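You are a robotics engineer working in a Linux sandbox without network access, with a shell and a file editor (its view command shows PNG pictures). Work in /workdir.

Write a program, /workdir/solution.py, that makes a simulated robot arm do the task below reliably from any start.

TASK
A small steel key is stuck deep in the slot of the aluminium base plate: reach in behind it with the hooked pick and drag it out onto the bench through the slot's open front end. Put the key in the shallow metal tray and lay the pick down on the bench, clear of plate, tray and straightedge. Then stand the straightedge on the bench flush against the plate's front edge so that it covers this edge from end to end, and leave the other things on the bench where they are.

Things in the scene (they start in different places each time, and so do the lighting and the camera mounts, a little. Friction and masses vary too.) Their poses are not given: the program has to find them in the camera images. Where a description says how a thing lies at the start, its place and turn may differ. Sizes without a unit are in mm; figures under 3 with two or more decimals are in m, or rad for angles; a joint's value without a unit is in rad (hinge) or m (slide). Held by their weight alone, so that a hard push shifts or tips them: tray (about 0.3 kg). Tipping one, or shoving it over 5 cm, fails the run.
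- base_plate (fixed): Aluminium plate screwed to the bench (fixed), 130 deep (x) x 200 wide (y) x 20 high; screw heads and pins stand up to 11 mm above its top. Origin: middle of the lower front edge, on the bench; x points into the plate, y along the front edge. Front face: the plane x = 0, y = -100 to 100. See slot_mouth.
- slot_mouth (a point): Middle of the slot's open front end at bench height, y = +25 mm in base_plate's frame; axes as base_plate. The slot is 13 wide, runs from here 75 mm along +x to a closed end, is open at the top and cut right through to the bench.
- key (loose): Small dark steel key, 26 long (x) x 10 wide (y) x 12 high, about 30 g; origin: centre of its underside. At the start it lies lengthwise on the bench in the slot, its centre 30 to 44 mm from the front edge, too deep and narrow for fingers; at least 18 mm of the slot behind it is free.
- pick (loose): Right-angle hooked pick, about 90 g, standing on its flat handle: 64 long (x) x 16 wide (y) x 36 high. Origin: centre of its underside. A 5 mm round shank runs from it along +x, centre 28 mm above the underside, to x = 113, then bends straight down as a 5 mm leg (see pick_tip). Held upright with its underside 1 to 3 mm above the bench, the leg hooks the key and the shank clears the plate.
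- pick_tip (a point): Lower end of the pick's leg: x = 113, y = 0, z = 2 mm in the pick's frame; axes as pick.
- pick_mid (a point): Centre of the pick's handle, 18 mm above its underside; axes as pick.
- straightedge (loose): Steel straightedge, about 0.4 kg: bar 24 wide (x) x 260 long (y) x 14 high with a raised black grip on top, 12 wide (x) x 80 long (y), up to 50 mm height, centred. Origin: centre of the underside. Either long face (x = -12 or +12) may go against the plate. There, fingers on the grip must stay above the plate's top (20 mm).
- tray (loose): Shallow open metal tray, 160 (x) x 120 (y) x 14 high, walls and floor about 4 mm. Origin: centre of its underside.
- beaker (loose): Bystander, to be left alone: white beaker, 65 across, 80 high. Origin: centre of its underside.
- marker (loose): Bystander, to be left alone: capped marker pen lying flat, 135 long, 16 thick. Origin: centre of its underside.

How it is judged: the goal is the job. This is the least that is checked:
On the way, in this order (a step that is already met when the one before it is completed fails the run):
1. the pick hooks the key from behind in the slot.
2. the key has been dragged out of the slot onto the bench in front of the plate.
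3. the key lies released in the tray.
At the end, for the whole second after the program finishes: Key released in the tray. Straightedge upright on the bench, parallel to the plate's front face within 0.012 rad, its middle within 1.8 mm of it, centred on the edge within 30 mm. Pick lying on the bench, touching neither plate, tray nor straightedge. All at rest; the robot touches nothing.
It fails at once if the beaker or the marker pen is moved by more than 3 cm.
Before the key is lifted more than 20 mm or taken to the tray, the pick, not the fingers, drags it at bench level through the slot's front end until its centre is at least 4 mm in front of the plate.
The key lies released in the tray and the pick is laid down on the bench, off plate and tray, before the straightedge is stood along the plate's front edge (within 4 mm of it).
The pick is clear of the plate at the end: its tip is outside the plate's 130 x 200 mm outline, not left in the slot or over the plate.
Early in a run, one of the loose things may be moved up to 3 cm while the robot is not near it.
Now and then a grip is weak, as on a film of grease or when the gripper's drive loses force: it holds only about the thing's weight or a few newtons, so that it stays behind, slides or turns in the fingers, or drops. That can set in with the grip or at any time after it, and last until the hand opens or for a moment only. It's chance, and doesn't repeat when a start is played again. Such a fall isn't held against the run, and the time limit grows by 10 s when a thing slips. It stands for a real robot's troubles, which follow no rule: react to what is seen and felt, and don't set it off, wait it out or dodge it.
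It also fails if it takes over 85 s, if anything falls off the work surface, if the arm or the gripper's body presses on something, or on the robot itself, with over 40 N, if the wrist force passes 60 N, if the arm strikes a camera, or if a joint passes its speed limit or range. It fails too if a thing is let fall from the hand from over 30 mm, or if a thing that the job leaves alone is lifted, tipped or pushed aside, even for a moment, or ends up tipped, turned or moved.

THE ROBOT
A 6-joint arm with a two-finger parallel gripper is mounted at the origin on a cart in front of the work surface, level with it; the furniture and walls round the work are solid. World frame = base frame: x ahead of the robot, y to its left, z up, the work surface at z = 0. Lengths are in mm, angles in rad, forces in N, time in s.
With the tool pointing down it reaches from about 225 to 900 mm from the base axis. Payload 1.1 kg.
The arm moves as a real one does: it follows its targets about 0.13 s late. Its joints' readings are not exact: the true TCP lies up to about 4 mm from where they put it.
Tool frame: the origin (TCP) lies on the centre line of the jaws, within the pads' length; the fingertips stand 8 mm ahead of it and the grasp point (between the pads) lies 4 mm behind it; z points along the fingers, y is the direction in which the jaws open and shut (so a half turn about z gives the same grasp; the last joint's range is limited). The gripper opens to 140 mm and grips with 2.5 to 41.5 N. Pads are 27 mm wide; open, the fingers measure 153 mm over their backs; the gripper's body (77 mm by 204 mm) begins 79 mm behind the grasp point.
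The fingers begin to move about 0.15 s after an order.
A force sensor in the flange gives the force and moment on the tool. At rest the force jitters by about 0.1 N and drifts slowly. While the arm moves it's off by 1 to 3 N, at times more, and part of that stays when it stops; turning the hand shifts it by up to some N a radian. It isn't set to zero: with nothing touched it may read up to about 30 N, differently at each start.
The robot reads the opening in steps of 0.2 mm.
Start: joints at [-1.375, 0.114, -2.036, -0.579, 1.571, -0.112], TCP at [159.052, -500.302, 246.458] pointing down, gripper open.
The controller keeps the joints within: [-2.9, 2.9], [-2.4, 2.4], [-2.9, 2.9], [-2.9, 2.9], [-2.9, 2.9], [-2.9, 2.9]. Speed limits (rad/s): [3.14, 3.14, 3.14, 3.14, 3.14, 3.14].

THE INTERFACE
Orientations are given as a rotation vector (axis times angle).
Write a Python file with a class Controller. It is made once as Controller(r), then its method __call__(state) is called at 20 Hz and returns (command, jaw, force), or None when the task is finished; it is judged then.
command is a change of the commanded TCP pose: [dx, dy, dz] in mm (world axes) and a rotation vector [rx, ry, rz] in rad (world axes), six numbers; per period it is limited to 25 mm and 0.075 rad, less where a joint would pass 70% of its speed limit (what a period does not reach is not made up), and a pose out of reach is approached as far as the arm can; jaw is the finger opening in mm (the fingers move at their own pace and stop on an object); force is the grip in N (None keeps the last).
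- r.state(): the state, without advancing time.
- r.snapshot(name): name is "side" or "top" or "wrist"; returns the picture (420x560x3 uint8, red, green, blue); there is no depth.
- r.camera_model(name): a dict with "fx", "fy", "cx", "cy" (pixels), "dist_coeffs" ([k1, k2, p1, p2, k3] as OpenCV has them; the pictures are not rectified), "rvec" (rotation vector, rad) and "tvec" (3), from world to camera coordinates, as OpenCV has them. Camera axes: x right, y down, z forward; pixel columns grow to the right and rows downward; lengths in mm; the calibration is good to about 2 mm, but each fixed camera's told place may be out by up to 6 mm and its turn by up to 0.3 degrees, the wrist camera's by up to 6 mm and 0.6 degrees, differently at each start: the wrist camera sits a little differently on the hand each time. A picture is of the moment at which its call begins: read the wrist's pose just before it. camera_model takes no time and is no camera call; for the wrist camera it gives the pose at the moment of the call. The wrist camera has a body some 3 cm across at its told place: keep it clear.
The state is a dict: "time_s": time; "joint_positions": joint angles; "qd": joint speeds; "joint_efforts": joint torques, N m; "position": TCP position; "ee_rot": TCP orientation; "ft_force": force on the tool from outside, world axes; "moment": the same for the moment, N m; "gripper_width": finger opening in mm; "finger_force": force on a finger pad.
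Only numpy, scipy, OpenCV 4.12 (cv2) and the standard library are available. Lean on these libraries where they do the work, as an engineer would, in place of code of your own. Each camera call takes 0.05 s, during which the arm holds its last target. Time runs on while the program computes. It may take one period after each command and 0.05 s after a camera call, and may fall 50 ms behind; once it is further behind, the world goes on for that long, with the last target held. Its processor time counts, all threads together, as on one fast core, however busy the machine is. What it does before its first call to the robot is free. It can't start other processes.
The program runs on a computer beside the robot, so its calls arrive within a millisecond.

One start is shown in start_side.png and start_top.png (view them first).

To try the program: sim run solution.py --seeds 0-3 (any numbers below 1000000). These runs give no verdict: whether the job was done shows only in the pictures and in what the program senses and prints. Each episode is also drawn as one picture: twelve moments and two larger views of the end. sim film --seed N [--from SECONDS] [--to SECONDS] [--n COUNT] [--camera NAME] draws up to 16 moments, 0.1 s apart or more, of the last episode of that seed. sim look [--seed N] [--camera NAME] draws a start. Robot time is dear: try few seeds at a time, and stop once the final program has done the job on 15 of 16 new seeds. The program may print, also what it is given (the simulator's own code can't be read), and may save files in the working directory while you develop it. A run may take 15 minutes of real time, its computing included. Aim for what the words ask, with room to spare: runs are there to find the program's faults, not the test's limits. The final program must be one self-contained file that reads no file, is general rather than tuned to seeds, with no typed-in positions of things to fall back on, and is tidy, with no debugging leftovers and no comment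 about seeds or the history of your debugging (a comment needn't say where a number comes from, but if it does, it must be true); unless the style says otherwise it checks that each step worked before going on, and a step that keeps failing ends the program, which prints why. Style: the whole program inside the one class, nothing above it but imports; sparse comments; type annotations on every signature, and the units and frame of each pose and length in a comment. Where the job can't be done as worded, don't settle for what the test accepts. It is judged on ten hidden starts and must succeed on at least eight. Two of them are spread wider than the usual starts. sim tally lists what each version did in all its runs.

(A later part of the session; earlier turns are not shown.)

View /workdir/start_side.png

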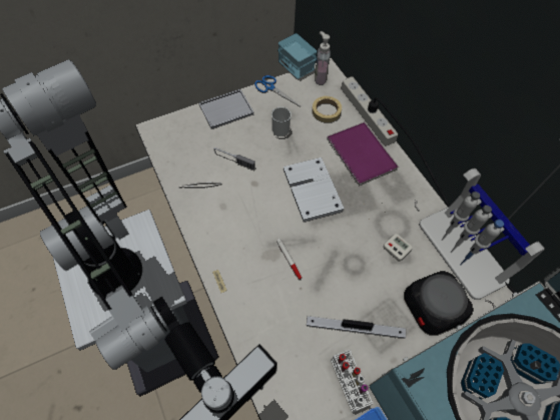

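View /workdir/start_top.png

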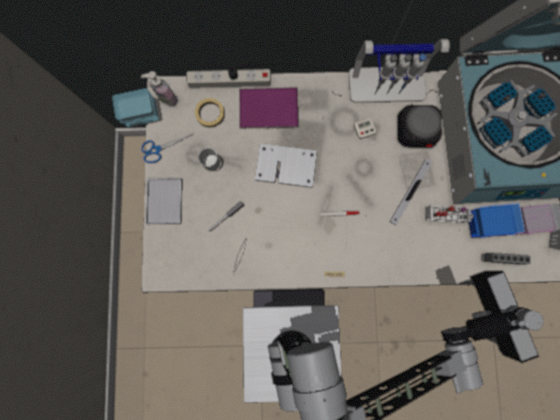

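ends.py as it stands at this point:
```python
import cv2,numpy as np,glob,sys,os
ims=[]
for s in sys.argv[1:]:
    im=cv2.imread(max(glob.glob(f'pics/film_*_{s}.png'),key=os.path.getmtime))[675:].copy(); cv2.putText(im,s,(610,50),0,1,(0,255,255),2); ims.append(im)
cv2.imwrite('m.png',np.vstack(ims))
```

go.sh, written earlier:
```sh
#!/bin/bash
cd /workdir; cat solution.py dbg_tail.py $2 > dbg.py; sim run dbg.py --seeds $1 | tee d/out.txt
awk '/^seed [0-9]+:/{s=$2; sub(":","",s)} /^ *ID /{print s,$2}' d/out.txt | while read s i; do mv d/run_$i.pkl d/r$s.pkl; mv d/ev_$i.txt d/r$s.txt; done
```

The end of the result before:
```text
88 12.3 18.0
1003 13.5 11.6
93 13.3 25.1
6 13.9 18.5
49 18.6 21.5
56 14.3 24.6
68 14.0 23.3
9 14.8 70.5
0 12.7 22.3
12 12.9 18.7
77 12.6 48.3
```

```bash
cd /workdir && cat t_slip.py; grep -n "held\|touch\|plan" d/r68.txt
```

```text
_E=Controller
class Controller(_E):
    # test harness: loosen the fingers for a moment, a set time after the n-th grasp
    ng=0; t0=None; left=0
    def grasp(s,n):
        yield from super().grasp(n); s.cnt=getattr(s,'cnt',{}); s.cnt[n]=s.cnt.get(n,0)+1
        if (n,s.cnt[n]) in PLAN: d,s.left=PLAN[n,s.cnt[n]]; s.t0=s.state['time_s']+d; s.w0=s.held_width
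    def __call__(s,st):
        c=super().__call__(st)
        if c and s.t0 and st['time_s']>s.t0 and s.left>0 and c[1]==0:
            s.left-=1; s.P('INJECT'); c=(c[0],s.w0+0.7,c[2])
        return c
35:  8.5 touch None False moved 2.962 lift  z 11.863
38:  9.1 held pick [-16.728, 0.485, -12.457, 0.004] 15.826 39.999
43:  9.1 plan pick [495.004, 241.781, 12.403, -0.032] [471.633, 180.533, 12.122, -0.051] [469.271, 133.174, 11.86, 0.051] 13.8
52: 15.7 touch pick True moved 25.663 lift 0.306 z 11.826
59: 19.4 plan pick [529.68, 136.167, 37.86, 0.051] [480.374, 187.799, 37.86, 0.617] [465.68, 216.167, 37.86, 0.551] 23.97
64: 23.5 touch pick True moved 26.058 lift -0.074 z 11.809
69: 27.9 touch None False moved 2.605 lift  z 9.458
70: 28.4 held key [0.604, 0.005, -10.154, -0.0] 9.65 40.0
73: 28.4 plan key [570.078, 104.854, 9.903, -0.327] [530.509, 209.07, 4.472, -0.247] [455.201, 434.16, -0.597, 0.128] 36.467
75: 34.3 touch key True moved 20.855 lift 4.169 z 13.365
85: 41.3 touch None False moved 2.777 lift  z 33.035
88: 41.8 held bar [-1.424, 0.159, -33.541, -1.571] 11.773 39.988
89: 41.8 plan bar [560.864, -308.447, 33.403, 0.96] [561.027, -99.758, 33.166, 1.595] [559.865, 74.818, 32.944, 1.627] 14.8
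98: 47.3 touch bar True moved 11.325 lift 0.627 z 32.997
99: 48.2 touch bar True moved 3.262 lift 1.427 z 33.792
```

```bash
cd /workdir && (cat t_slip.py; echo "PLAN={('pick',1):(7.7,60)}") > x.py; ./go.sh 68 x.py; cp pics/$(ls -t pics | head -1) a.png; cp d/r68.txt a.txt; (cat t_slip.py; echo "PLAN={('pick',1):(3.6,80)}") > x.py; ./go.sh 68 x.py; cp pics/$(ls -t pics | head -1) b.png; grep -v "INJECT" d/r68.txt | sed -n 43,80p
```

```text
seed 68: ran (65.48 s, 3.48 s of it while the program computed)
  peaks (forces smoothed over 0.04 s; joint_speed as a share of its limit): {'wrist_N': 12.2, 'joint_speed': 0.44}
  printed:
    16.4 s, draw_key: the pick does not reach the bench in the slot
    20.7 s: only 0.4 N on the pick
    21.6 s: only 0.3 N on the pick
    22.6 s: only 0.3 N on the pick
    23.0 s, draw_key: the grip on the pick stays weak
    26.7 s: only 0.0 N on the pick
    27.6 s: only 0.0 N on the pick
    Straightedge: gap 0.70 mm, skew 0.0011 rad, off centre 0.4 mm
    Done at 64.0 s
    ID 1809973
seed 68 drawn, picture: /workdir/pics/film_31_68.png
1 run
seed 68: ran (68.98 s, 5.97 s of it while the program computed)
  peaks (forces smoothed over 0.04 s; joint_speed as a share of its limit): {'wrist_N': 12.37, 'joint_speed': 0.44}
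  printed:
    15.2 s, draw_key: the pick has slipped in the fingers
    17.1 s, setting down: the pick has dropped from the fingers
    Straightedge: gap 0.61 mm, skew -0.0004 rad, off centre 0.1 mm
    Done at 67.5 s
    ID 1809973
seed 68 drawn, picture: /workdir/pics/film_32_68.png
1 run
  9.2 plan pick [495.02, 241.776, 12.351, -0.031] [462.678, 197.532, 12.112, -0.061] [469.518, 133.401, 11.888, 0.05] 13.8
  9.9    seat 7 False [-0.446, -0.006, -1.917, -0.009, -0.0] first 0.533 seated 0.507 gain 0.059
 10.3    seat 8 False [-0.598, -0.007, -2.013, -0.005, -0.0] first 0.533 seated 0.538 gain 0.041
 10.8    seat 9 False [0.772, -0.012, -0.381, -0.033, -0.0] first 0.533 seated 0.49 gain 0.001
 11.2    seat 10 False [0.665, -0.012, -0.102, -0.026, -0.0] first 0.533 seated 0.507 gain 0.002
 11.6    seat 11 False [0.603, -0.021, -0.257, -0.025, -0.0] first 0.533 seated 0.512 gain -0.013
 12.7    seat 12 False [0.709, -0.007, -0.117, -0.028, -0.0] first 0.533 seated 0.47 gain 0.013
 12.7 fit 12 plate [599.278, 75.535, -0.649, 0.055] 0.487
 13.8    seat 13 True [-2.769, -0.027, -23.252, 0.003, -0.0] first 0.533 seated 0.144 gain 0.413
 13.8    seat 14 True [-3.542, -0.008, -24.482, 0.014, -0.0] first 0.533 seated 0.141 gain 0.437
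 18.8 find 15 pick [518.764, 98.507, -0.649, 0.06] 0.297 / 0.239
 18.8 find 15 fallen left [486.78, 79.721, -0.649, 0.058] 0.235 / 0.218
 18.8 find 15 fallen right [501.992, 109.327, -0.649, -0.071] 0.234 / 0.22
 18.8 find 15 pick [548.701, 100.148, -0.649, 0.049] 0.695 / 0.35
 18.8 find 15 fallen left [580.431, 140.285, -0.649, -1.486] 0.28 / 0.262
 18.8 find 15 fallen right [587.392, 11.107, -0.649, -1.528] 0.306 / 0.288
 22.2 fit 16 pick [547.428, 100.195, -0.649, 0.053] 0.69
 22.2 find 16 pick [547.427, 100.19, -0.649, 0.053] 0.691 / 0
 24.1 touch None False moved 2.96 lift  z 11.232
 24.7 fit 17 pick [547.167, 100.123, -0.649, 0.056] 0.498
 24.7 fit 17 pick [0.806, -0.019, 1.667, -0.005, -0.0] 0.555
 24.7 held pick [-15.8, 0.169, -11.896, 0.002] 15.826 39.998
 24.7 find 18 marker [444.328, -269.918, -0.649, -1.345] 0.526 / 0
 24.7 find 18 marker [449.516, -515.872, -0.649, 1.899] 0.281 / 0
 24.7 find 18 beaker [661.901, 243.378, -0.649, 0.0] 0.41 / 0
 24.7 find 18 bar [559.333, -308.303, -0.649, -0.613] 0.465 / 0
 24.7 plan pick [564.403, 101.087, 12.351, 0.053] [467.238, 103.741, 11.78, 0.374] [468.734, 133.294, 11.247, 0.052] 25.8
 25.4    seat 19 False [0.219, -0.003, -0.685, -0.019, -0.0] first 0.555 seated 0.626 gain 0.017
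 25.9    seat 20 False [0.277, -0.012, -0.573, -0.02, -0.0] first 0.555 seated 0.603 gain 0.054
 26.3    seat 21 False [0.126, -0.016, -0.971, -0.02, -0.0] first 0.555 seated 0.636 gain 0.034
 27.0    seat 22 False [0.309, -0.02, -0.638, -0.021, -0.0] first 0.555 seated 0.609 gain 0.059
 27.2    seat 23 False [0.31, -0.019, -0.64, -0.021, -0.0] first 0.555 seated 0.602 gain 0.062
 28.2    seat 24 False [0.166, -0.018, 0.18, -0.006, -0.0] first 0.555 seated 0.61 gain 0.034
 28.2 fit 24 plate [599.751, 75.55, -0.649, 0.055] 0.45
 28.2 find 24 key [548.782, 140.723, -0.649, 0.045] 0.346 / 0.277
 29.4    seat 25 False [0.35, -0.018, -0.756, -0.024, -0.0] first 0.555 seated 0.504 gain 0.066
 31.4 touch pick True moved 25.604 lift 0.346 z 11.234
 31.4    seat 26 False [0.238, -0.004, -0.675, -0.018, -0.0] first 0.555 seated 0.602 gain 0.03
```

```bash
cd /workdir && grep -v INJECT a.txt | sed -n 33,62p; grep INJECT a.txt | head -1; sim tally | tail -3
```

View /workdir/a.png

```text
  6.8 fit 4 pick [478.091, 242.293, -0.463, -0.031] 0.73
  6.8 find 4 pick [478.082, 242.297, -0.463, -0.031] 0.731 / 0
  8.7 touch None False moved 2.961 lift  z 12.032
  9.2 fit 5 pick [477.86, 242.509, -0.463, -0.026] 0.511
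  9.2 fit 5 pick [-0.269, 0.009, -0.65, 0.001, 0.0] 0.529
  9.2 held pick [-16.801, 0.323, -12.494, 0.005] 15.826 39.992
  9.2 find 6 marker [444.502, -269.877, -0.463, -1.344] 0.546 / 0
  9.2 find 6 marker [449.455, -515.553, -0.463, 1.904] 0.281 / 0
  9.2 find 6 beaker [662.408, 243.16, -0.463, 0.0] 0.413 / 0
  9.2 find 6 bar [559.306, -308.375, -0.463, -0.614] 0.451 / 0
  9.2 plan pick [495.074, 241.764, 12.537, -0.031] [469.202, 171.81, 12.275, -0.044] [469.53, 133.781, 12.031, 0.048] 13.8
  9.9    seat 7 False [0.822, -0.024, -0.039, -0.029, -0.0] first 0.529 seated 0.521 gain -0.048
 10.4    seat 8 False [-0.325, -0.018, -1.142, -0.002, -0.0] first 0.529 seated 0.559 gain 0.055
 10.8    seat 9 False [0.598, -0.031, 0.159, -0.018, -0.001] first 0.529 seated 0.548 gain -0.036
 11.2    seat 10 False [0.636, -0.004, 0.11, -0.022, -0.0] first 0.529 seated 0.539 gain -0.029
 11.6    seat 11 False [0.452, -0.017, 1.09, -0.0, -0.001] first 0.529 seated 0.506 gain -0.032
 12.7    seat 12 False [0.738, 0.001, 0.438, -0.019, -0.0] first 0.529 seated 0.487 gain 0.005
 12.7 fit 12 plate [599.391, 75.658, -0.463, 0.053] 0.455
 13.8    seat 13 False [1.541, 0.014, 1.123, -0.044, 0.0] first 0.529 seated 0.466 gain 0.046
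 15.1 touch pick True moved 18.143 lift 8.041 z 19.5
 17.0 touch pick True moved 0.811 lift 7.459 z 19.385
 18.2 fit 14 pick [472.912, 93.634, -0.463, 0.055] 0.711
 18.2 find 14 pick [472.94, 93.62, -0.463, 0.052] 0.711 / 0.512
 20.1 touch None False moved 2.911 lift  z 12.565
 24.2 fit 15 pick [472.921, 93.362, -0.463, 0.056] 0.683
 24.2 find 15 pick [472.888, 93.358, -0.463, 0.056] 0.681 / 0.155
 26.1 touch None False moved 2.977 lift  z 13.084
 28.6 fit 16 pick [472.653, 93.292, -0.463, 0.059] 0.506
 28.6 fit 16 pick [0.751, -0.022, 1.563, -0.004, -0.0] 0.504
 28.6 held pick [-17.434, 0.172, -13.344, 0.003] 15.826 39.964
 20.1 INJECT
version 17, dbg.py: 1 runs, on seeds 68; peak wrist force 12 N, highest fall 0 mm, largest shift of a thing to be left alone 0 mm
version 18, dbg.py: 1 runs, on seeds 68; peak wrist force 12 N, highest fall 0 mm, largest shift of a thing to be left alone 0 mm
The program as it stands hasn't run.
```

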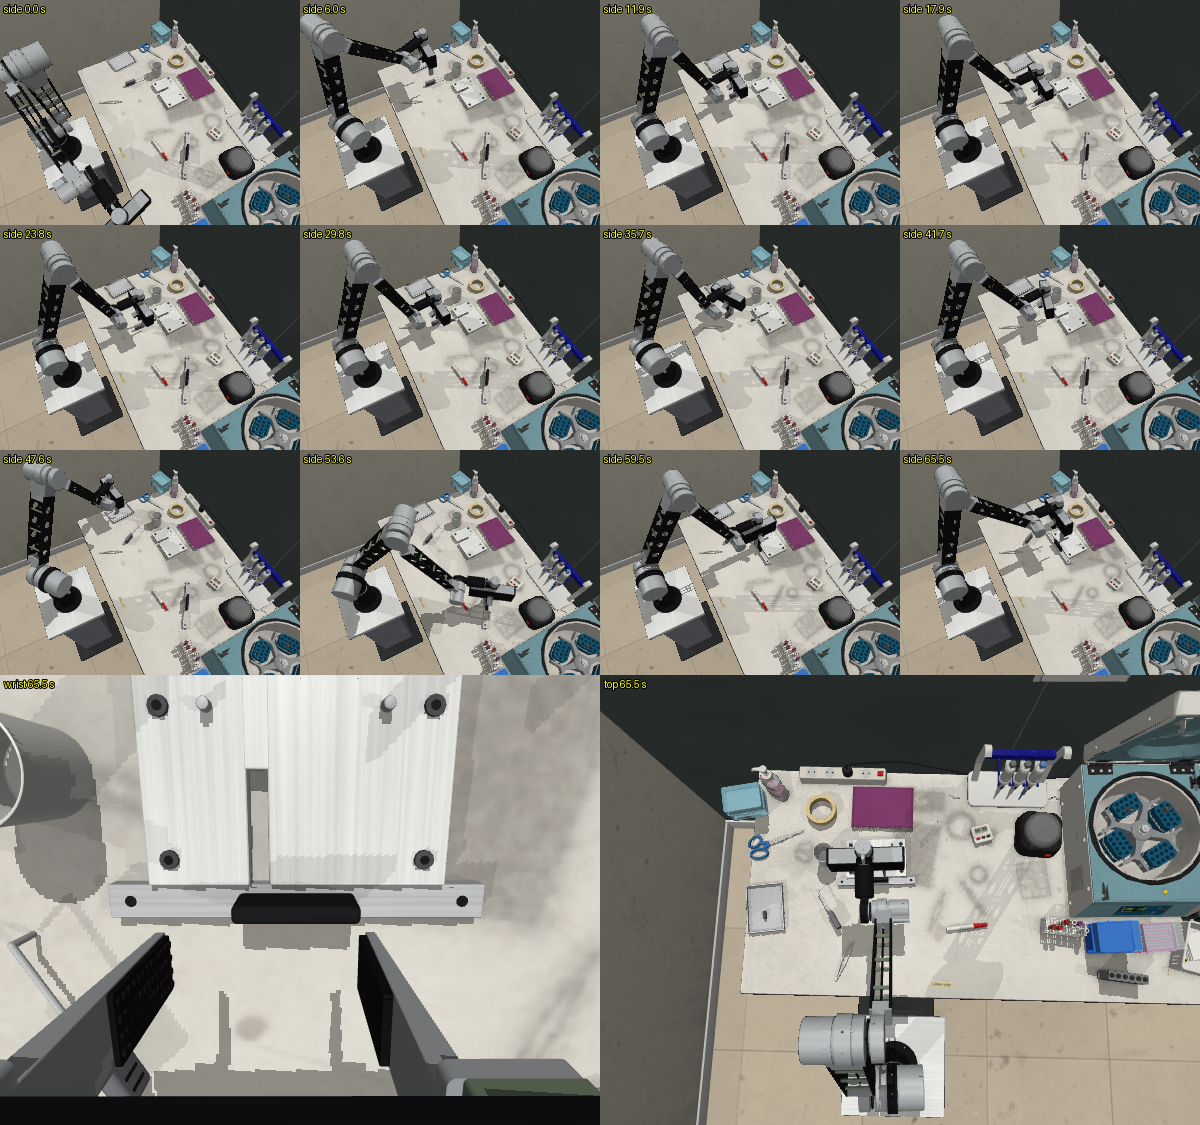

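```bash
cd /workdir && python3 - <<'E'
import ast,re
s=open('solution.py').read(); t=ast.parse(s)
print([type(n).__name__ for n in t.body])
for n in ast.walk(t):
    if isinstance(n,ast.FunctionDef):
        a=[x for x in n.args.args+n.args.kwonlyargs+([n.args.vararg] if n.args.vararg else []) if x.arg!='self' and x.annotation is None]
        if a or n.returns is None: print('unannotated',n.name)
        if len(re.findall(r'\b'+n.name+r'\b',s))<2 and not n.name.startswith('__'): print('unused',n.name)
        st={x.id for x in ast.walk(n) if isinstance(x,ast.Name) and isinstance(x.ctx,ast.Store)}|{x.arg for x in n.args.args}
        ld={x.id for x in ast.walk(n) if isinstance(x,ast.Name) and isinstance(x.ctx,ast.Load)}
        if st-ld-{'_','self'}: print('unused var',n.name,st-ld-{'_','self'})
for c in re.findall(r'^    ([A-Z_]+) =',s,re.M)+list(set(re.findall(r'self\.(\w+)',s))):
    if len(re.findall(r'\b'+c+r'\b',s))<2: print('once',c)
print(re.findall(r'seed|debug|open\(',s))
E
sim run solution.py --seeds 1008-1011; python3 ends.py 1008 1009 1010 1011
```

View /workdir/m.png

```text
['ImportFrom', 'ImportFrom', 'Import', 'Import', 'ImportFrom', 'ClassDef']
[]
seed 1008: ran (63.35 s, 3.35 s of it while the program computed)
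  peaks (forces smoothed over 0.04 s; joint_speed as a share of its limit): {'wrist_N': 13.35, 'joint_speed': 0.56}
  printed:
    47.9 s, stand_bar: the bar has slipped in the fingers
    Straightedge: gap 0.65 mm, skew -0.0001 rad, off centre 0.7 mm
    Done at 61.9 s
seed 1009: ran (74.74 s, 3.44 s of it while the program computed)
  peaks (forces smoothed over 0.04 s; joint_speed as a share of its limit): {'wrist_N': 8.73, 'joint_speed': 0.51}
  printed:
    26.9 s, draw_key: the pick has slipped in the fingers
    Straightedge: gap 1.01 mm, skew 0.0014 rad, off centre -1.9 mm
    Done at 73.3 s
seed 1010: ran (54.66 s, 3.16 s of it while the program computed)
  peaks (forces smoothed over 0.04 s; joint_speed as a share of its limit): {'wrist_N': 11.0, 'joint_speed': 0.59}
  printed:
    Straightedge: gap 0.81 mm, skew 0.0007 rad, off centre -1.8 mm
    Done at 53.2 s
seed 1011: ran (54.08 s, 3.42 s of it while the program computed)
  peaks (forces smoothed over 0.04 s; joint_speed as a share of its limit): {'wrist_N': 11.75, 'joint_speed': 0.52}
  printed:
    Straightedge: gap 0.95 mm, skew 0.0008 rad, off centre 0.7 mm
    Done at 52.6 s
seed 1008 drawn, picture: /workdir/pics/film_36_1008.png
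seed 1009 drawn, picture: /workdir/pics/film_36_1009.png
seed 1010 drawn, picture: /workdir/pics/film_36_1010.png
seed 1011 drawn, picture: /workdir/pics/film_36_1011.png
4 run
```

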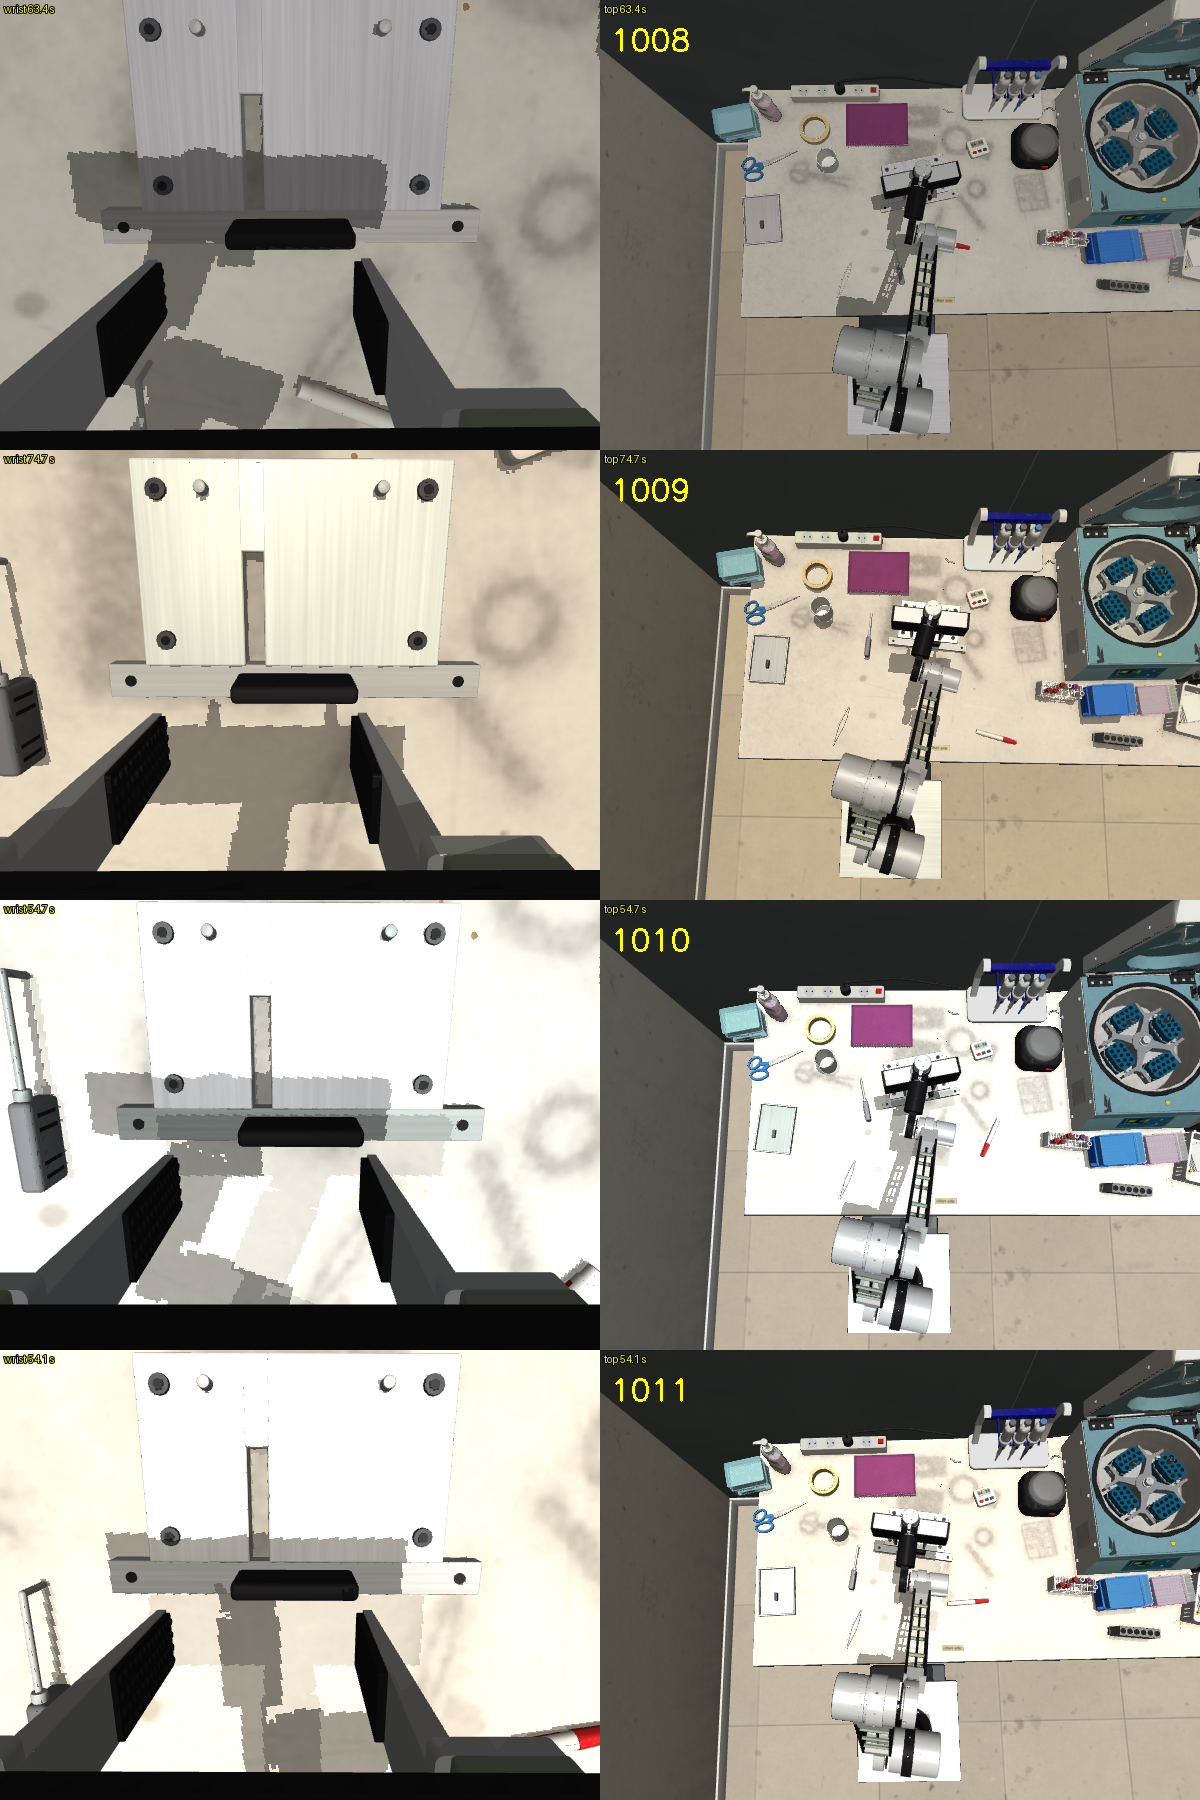

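View /workdir/pics/film_36_1009.png

```bash
cd /workdir && sim tally | tail -2; sim film --seed 1009 --from 22 --to 32 --n 16 --camera wrist; sim run solution.py --seeds 1012-1015; python3 ends.py 1012 1013 1014 1015
```

View /workdir/m.png

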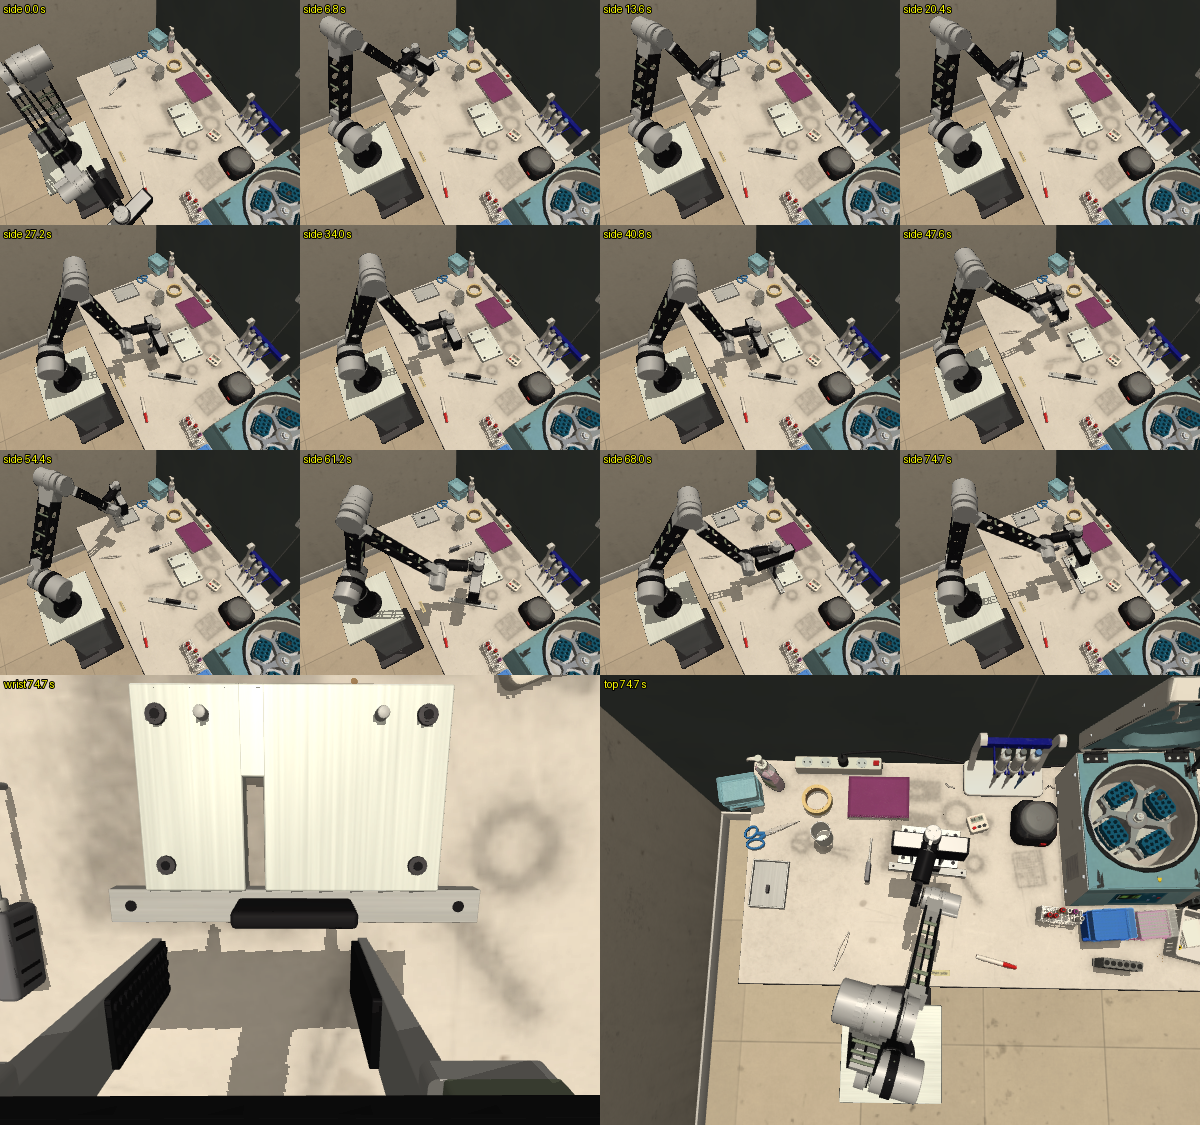

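```text
version 18, dbg.py: 1 runs, on seeds 68; peak wrist force 12 N, highest fall 0 mm, largest shift of a thing to be left alone 0 mm
version 19, solution.py as it stands: 4 runs, on seeds 1008-1011; peak wrist force 13 N, highest fall 0 mm, largest shift of a thing to be left alone 0 mm
picture: /workdir/pics/part_5_1009.png
seed 1012: ran (55.75 s, 3.25 s of it while the program computed)
  peaks (forces smoothed over 0.04 s; joint_speed as a share of its limit): {'wrist_N': 13.75, 'joint_speed': 0.56}
  printed:
    Straightedge: gap 0.88 mm, skew 0.0027 rad, off centre 0.1 mm
    Done at 54.3 s
seed 1013: ran (64.24 s, 3.14 s of it while the program computed)
  peaks (forces smoothed over 0.04 s; joint_speed as a share of its limit): {'wrist_N': 9.29, 'joint_speed': 0.44}
  printed:
    Straightedge: gap 0.75 mm, skew 0.0005 rad, off centre -1.1 mm
    Done at 62.8 s
seed 1014: ran (54.23 s, 3.18 s of it while the program computed)
  peaks (forces smoothed over 0.04 s; joint_speed as a share of its limit): {'wrist_N': 13.63, 'joint_speed': 0.56}
  printed:
    Straightedge: gap 0.84 mm, skew 0.0005 rad, off centre 0.2 mm
    Done at 52.8 s
seed 1015: ran (53.08 s, 3.28 s of it while the program computed)
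  peaks (forces smoothed over 0.04 s; joint_speed as a share of its limit): {'wrist_N': 15.11, 'joint_speed': 0.58}
  printed:
    Straightedge: gap 0.91 mm, skew 0.0016 rad, off centre -2.4 mm
    Done at 51.6 s
seed 1012 drawn, picture: /workdir/pics/film_40_1012.png
seed 1013 drawn, picture: /workdir/pics/film_40_1013.png
seed 1014 drawn, picture: /workdir/pics/film_40_1014.png
seed 1015 drawn, picture: /workdir/pics/film_40_1015.png
4 run
```

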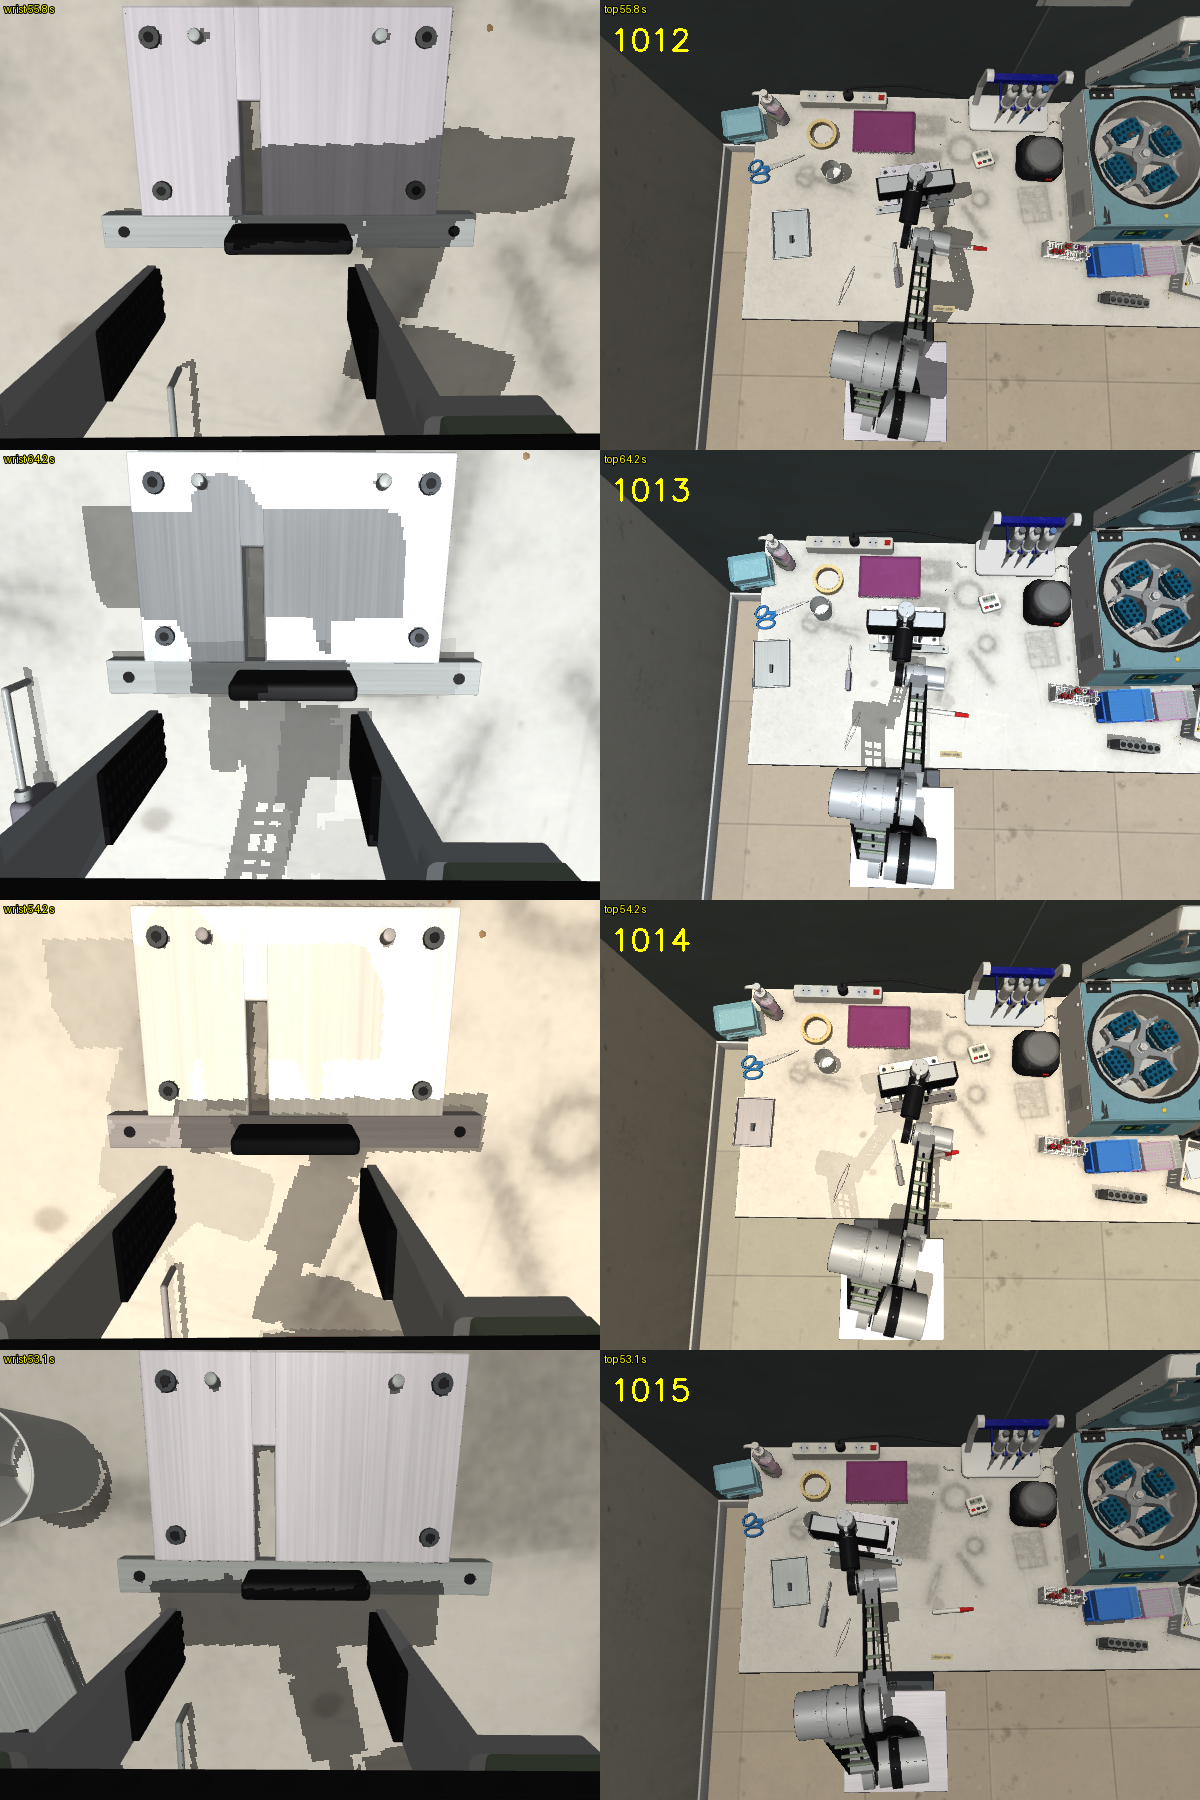

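View /workdir/pics/part_5_1009.png

```bash
cd /workdir && sim film --seed 1008 --from 44 --to 50 --n 12 --camera wrist; sim run solution.py --seeds 1016-1019; python3 ends.py 1016 1017 1018 1019
```

View /workdir/m.png

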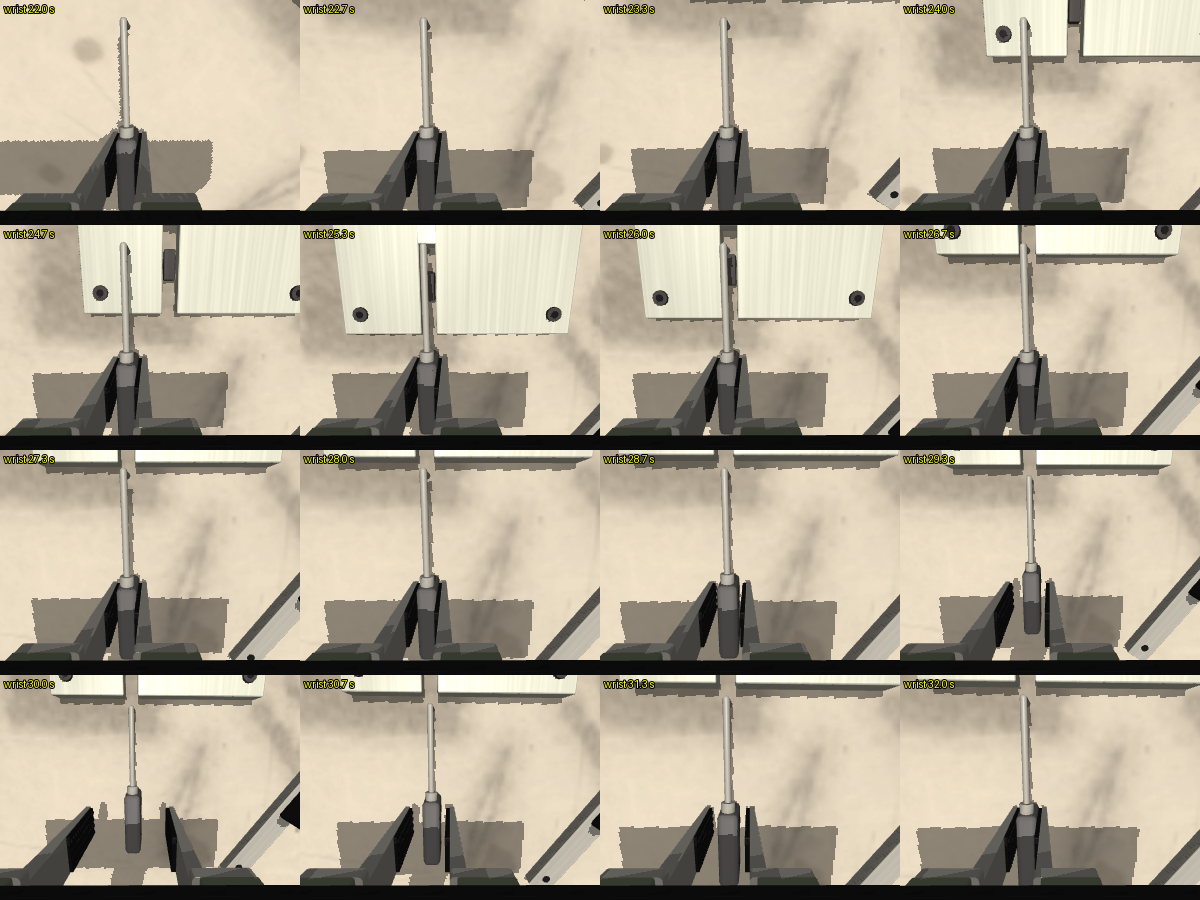

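```text
picture: /workdir/pics/part_6_1008.png
seed 1016: ran (65.98 s, 3.42 s of it while the program computed)
  peaks (forces smoothed over 0.04 s; joint_speed as a share of its limit): {'wrist_N': 29.57, 'joint_speed': 0.44}
  printed:
    10.5 s, draw_key: the pick has slipped in the fingers
    15.6 s, draw_key: the pick has slipped in the fingers
    Straightedge: gap 0.92 mm, skew 0.0003 rad, off centre -0.0 mm
    Done at 64.5 s
seed 1017: ran (53.99 s, 2.94 s of it while the program computed)
  peaks (forces smoothed over 0.04 s; joint_speed as a share of its limit): {'wrist_N': 8.31, 'joint_speed': 0.46}
  printed:
    Straightedge: gap 0.88 mm, skew 0.0011 rad, off centre -0.4 mm
    Done at 52.6 s
seed 1018: ran (54.66 s, 3.11 s of it while the program computed)
  peaks (forces smoothed over 0.04 s; joint_speed as a share of its limit): {'wrist_N': 14.49, 'joint_speed': 0.58}
  printed:
    Straightedge: gap 0.85 mm, skew 0.0007 rad, off centre -2.5 mm
    Done at 53.2 s
seed 1019: ran (65.41 s, 3.26 s of it while the program computed)
  peaks (forces smoothed over 0.04 s; joint_speed as a share of its limit): {'wrist_N': 19.84, 'joint_speed': 0.58}
  printed:
    24.9 s, draw_key: the pick does not reach the bench in the slot
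    Straightedge: gap 1.02 mm, skew -0.0000 rad, off centre -0.2 mm
    Done at 64.0 s
seed 1016 drawn, picture: /workdir/pics/film_44_1016.png
seed 1017 drawn, picture: /workdir/pics/film_44_1017.png
seed 1018 drawn, picture: /workdir/pics/film_44_1018.png
seed 1019 drawn, picture: /workdir/pics/film_44_1019.png
4 run
```

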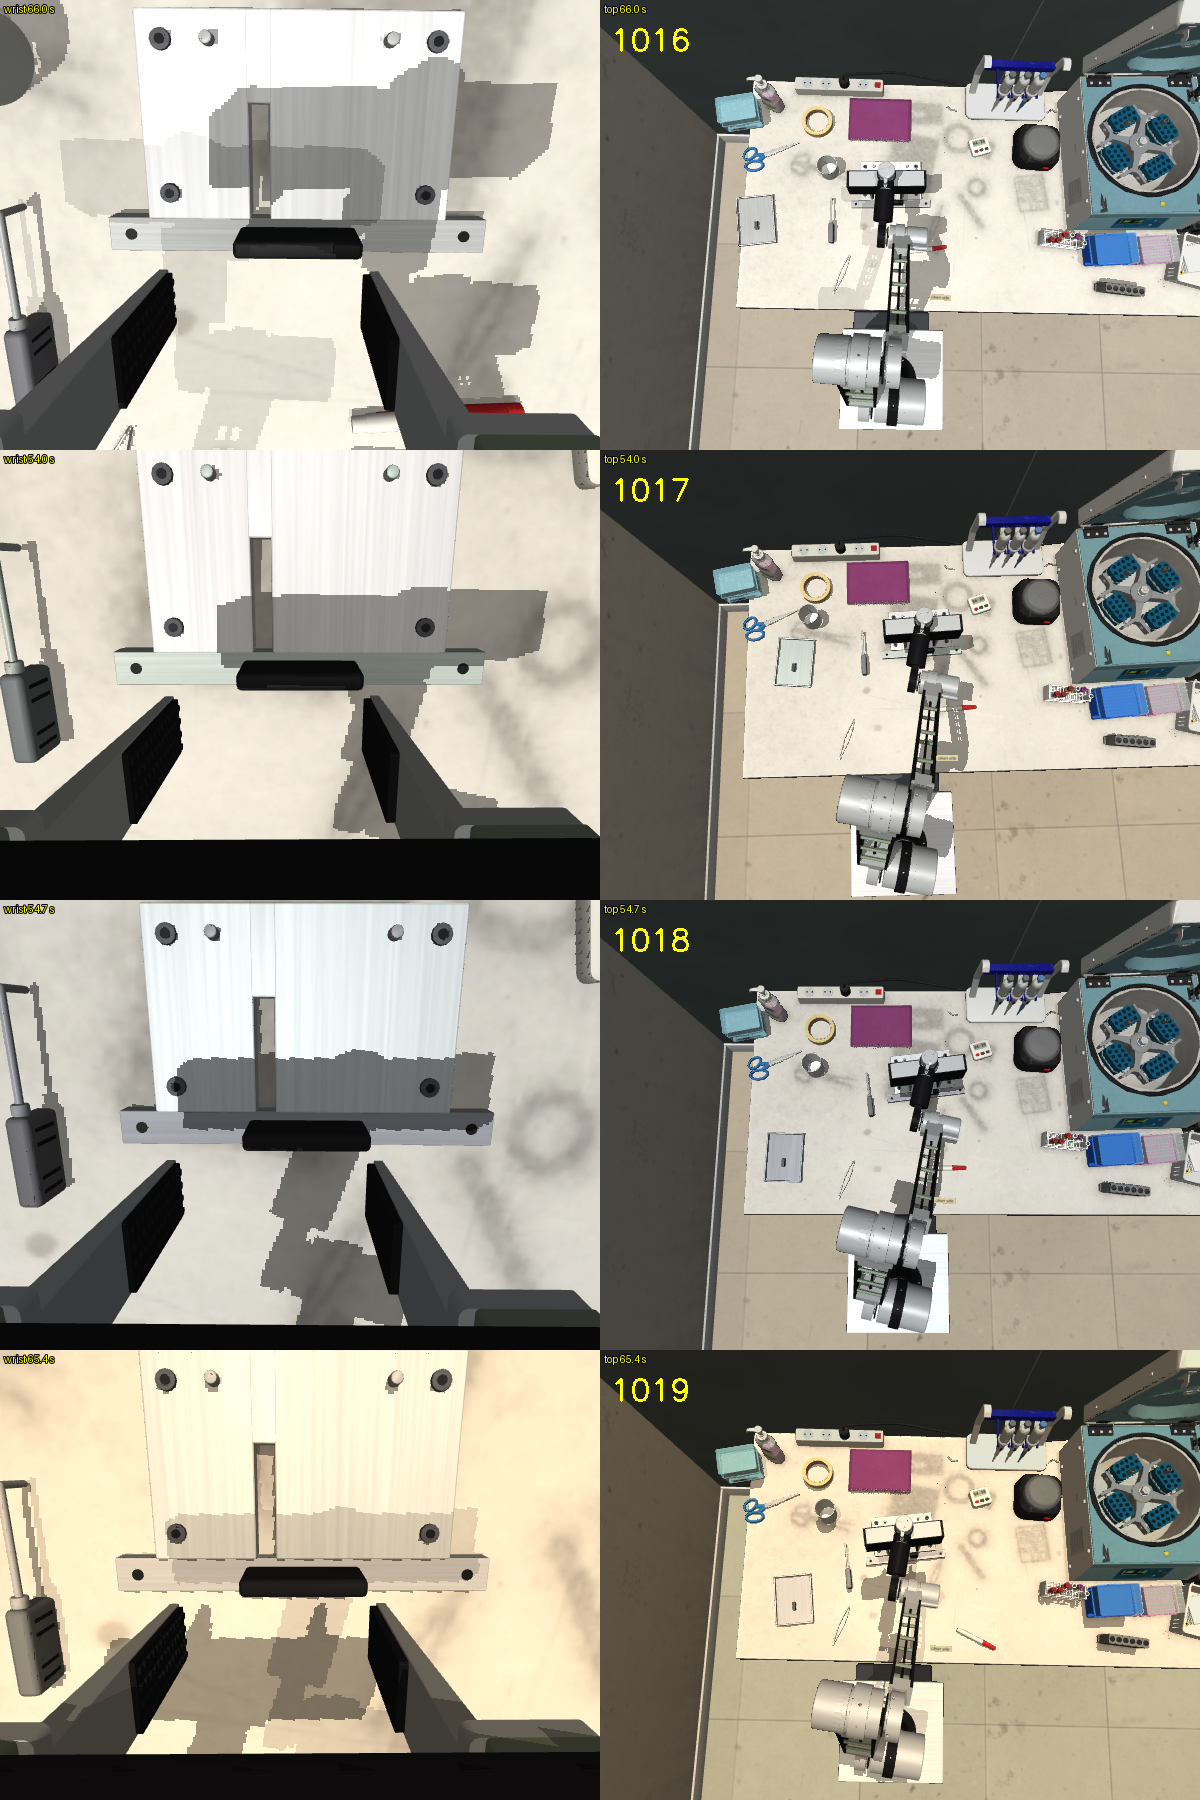

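```bash
cd /workdir && sim tally | tail -1; sim film --seed 1016 --from 8.5 --to 17 --n 16 --camera wrist; sim film --seed 1019 --from 20 --to 27.5 --n 16 --camera wrist
```

View /workdir/pics/part_7_1016.png

View /workdir/pics/part_8_1019.png

View /workdir/pics/part_6_1008.png

```text
version 19, solution.py as it stands: 12 runs, on seeds 1008-1019; peak wrist force 30 N, highest fall 2 mm, largest shift of a thing to be left alone 0 mm
picture: /workdir/pics/part_7_1016.png
picture: /workdir/pics/part_8_1019.png
```

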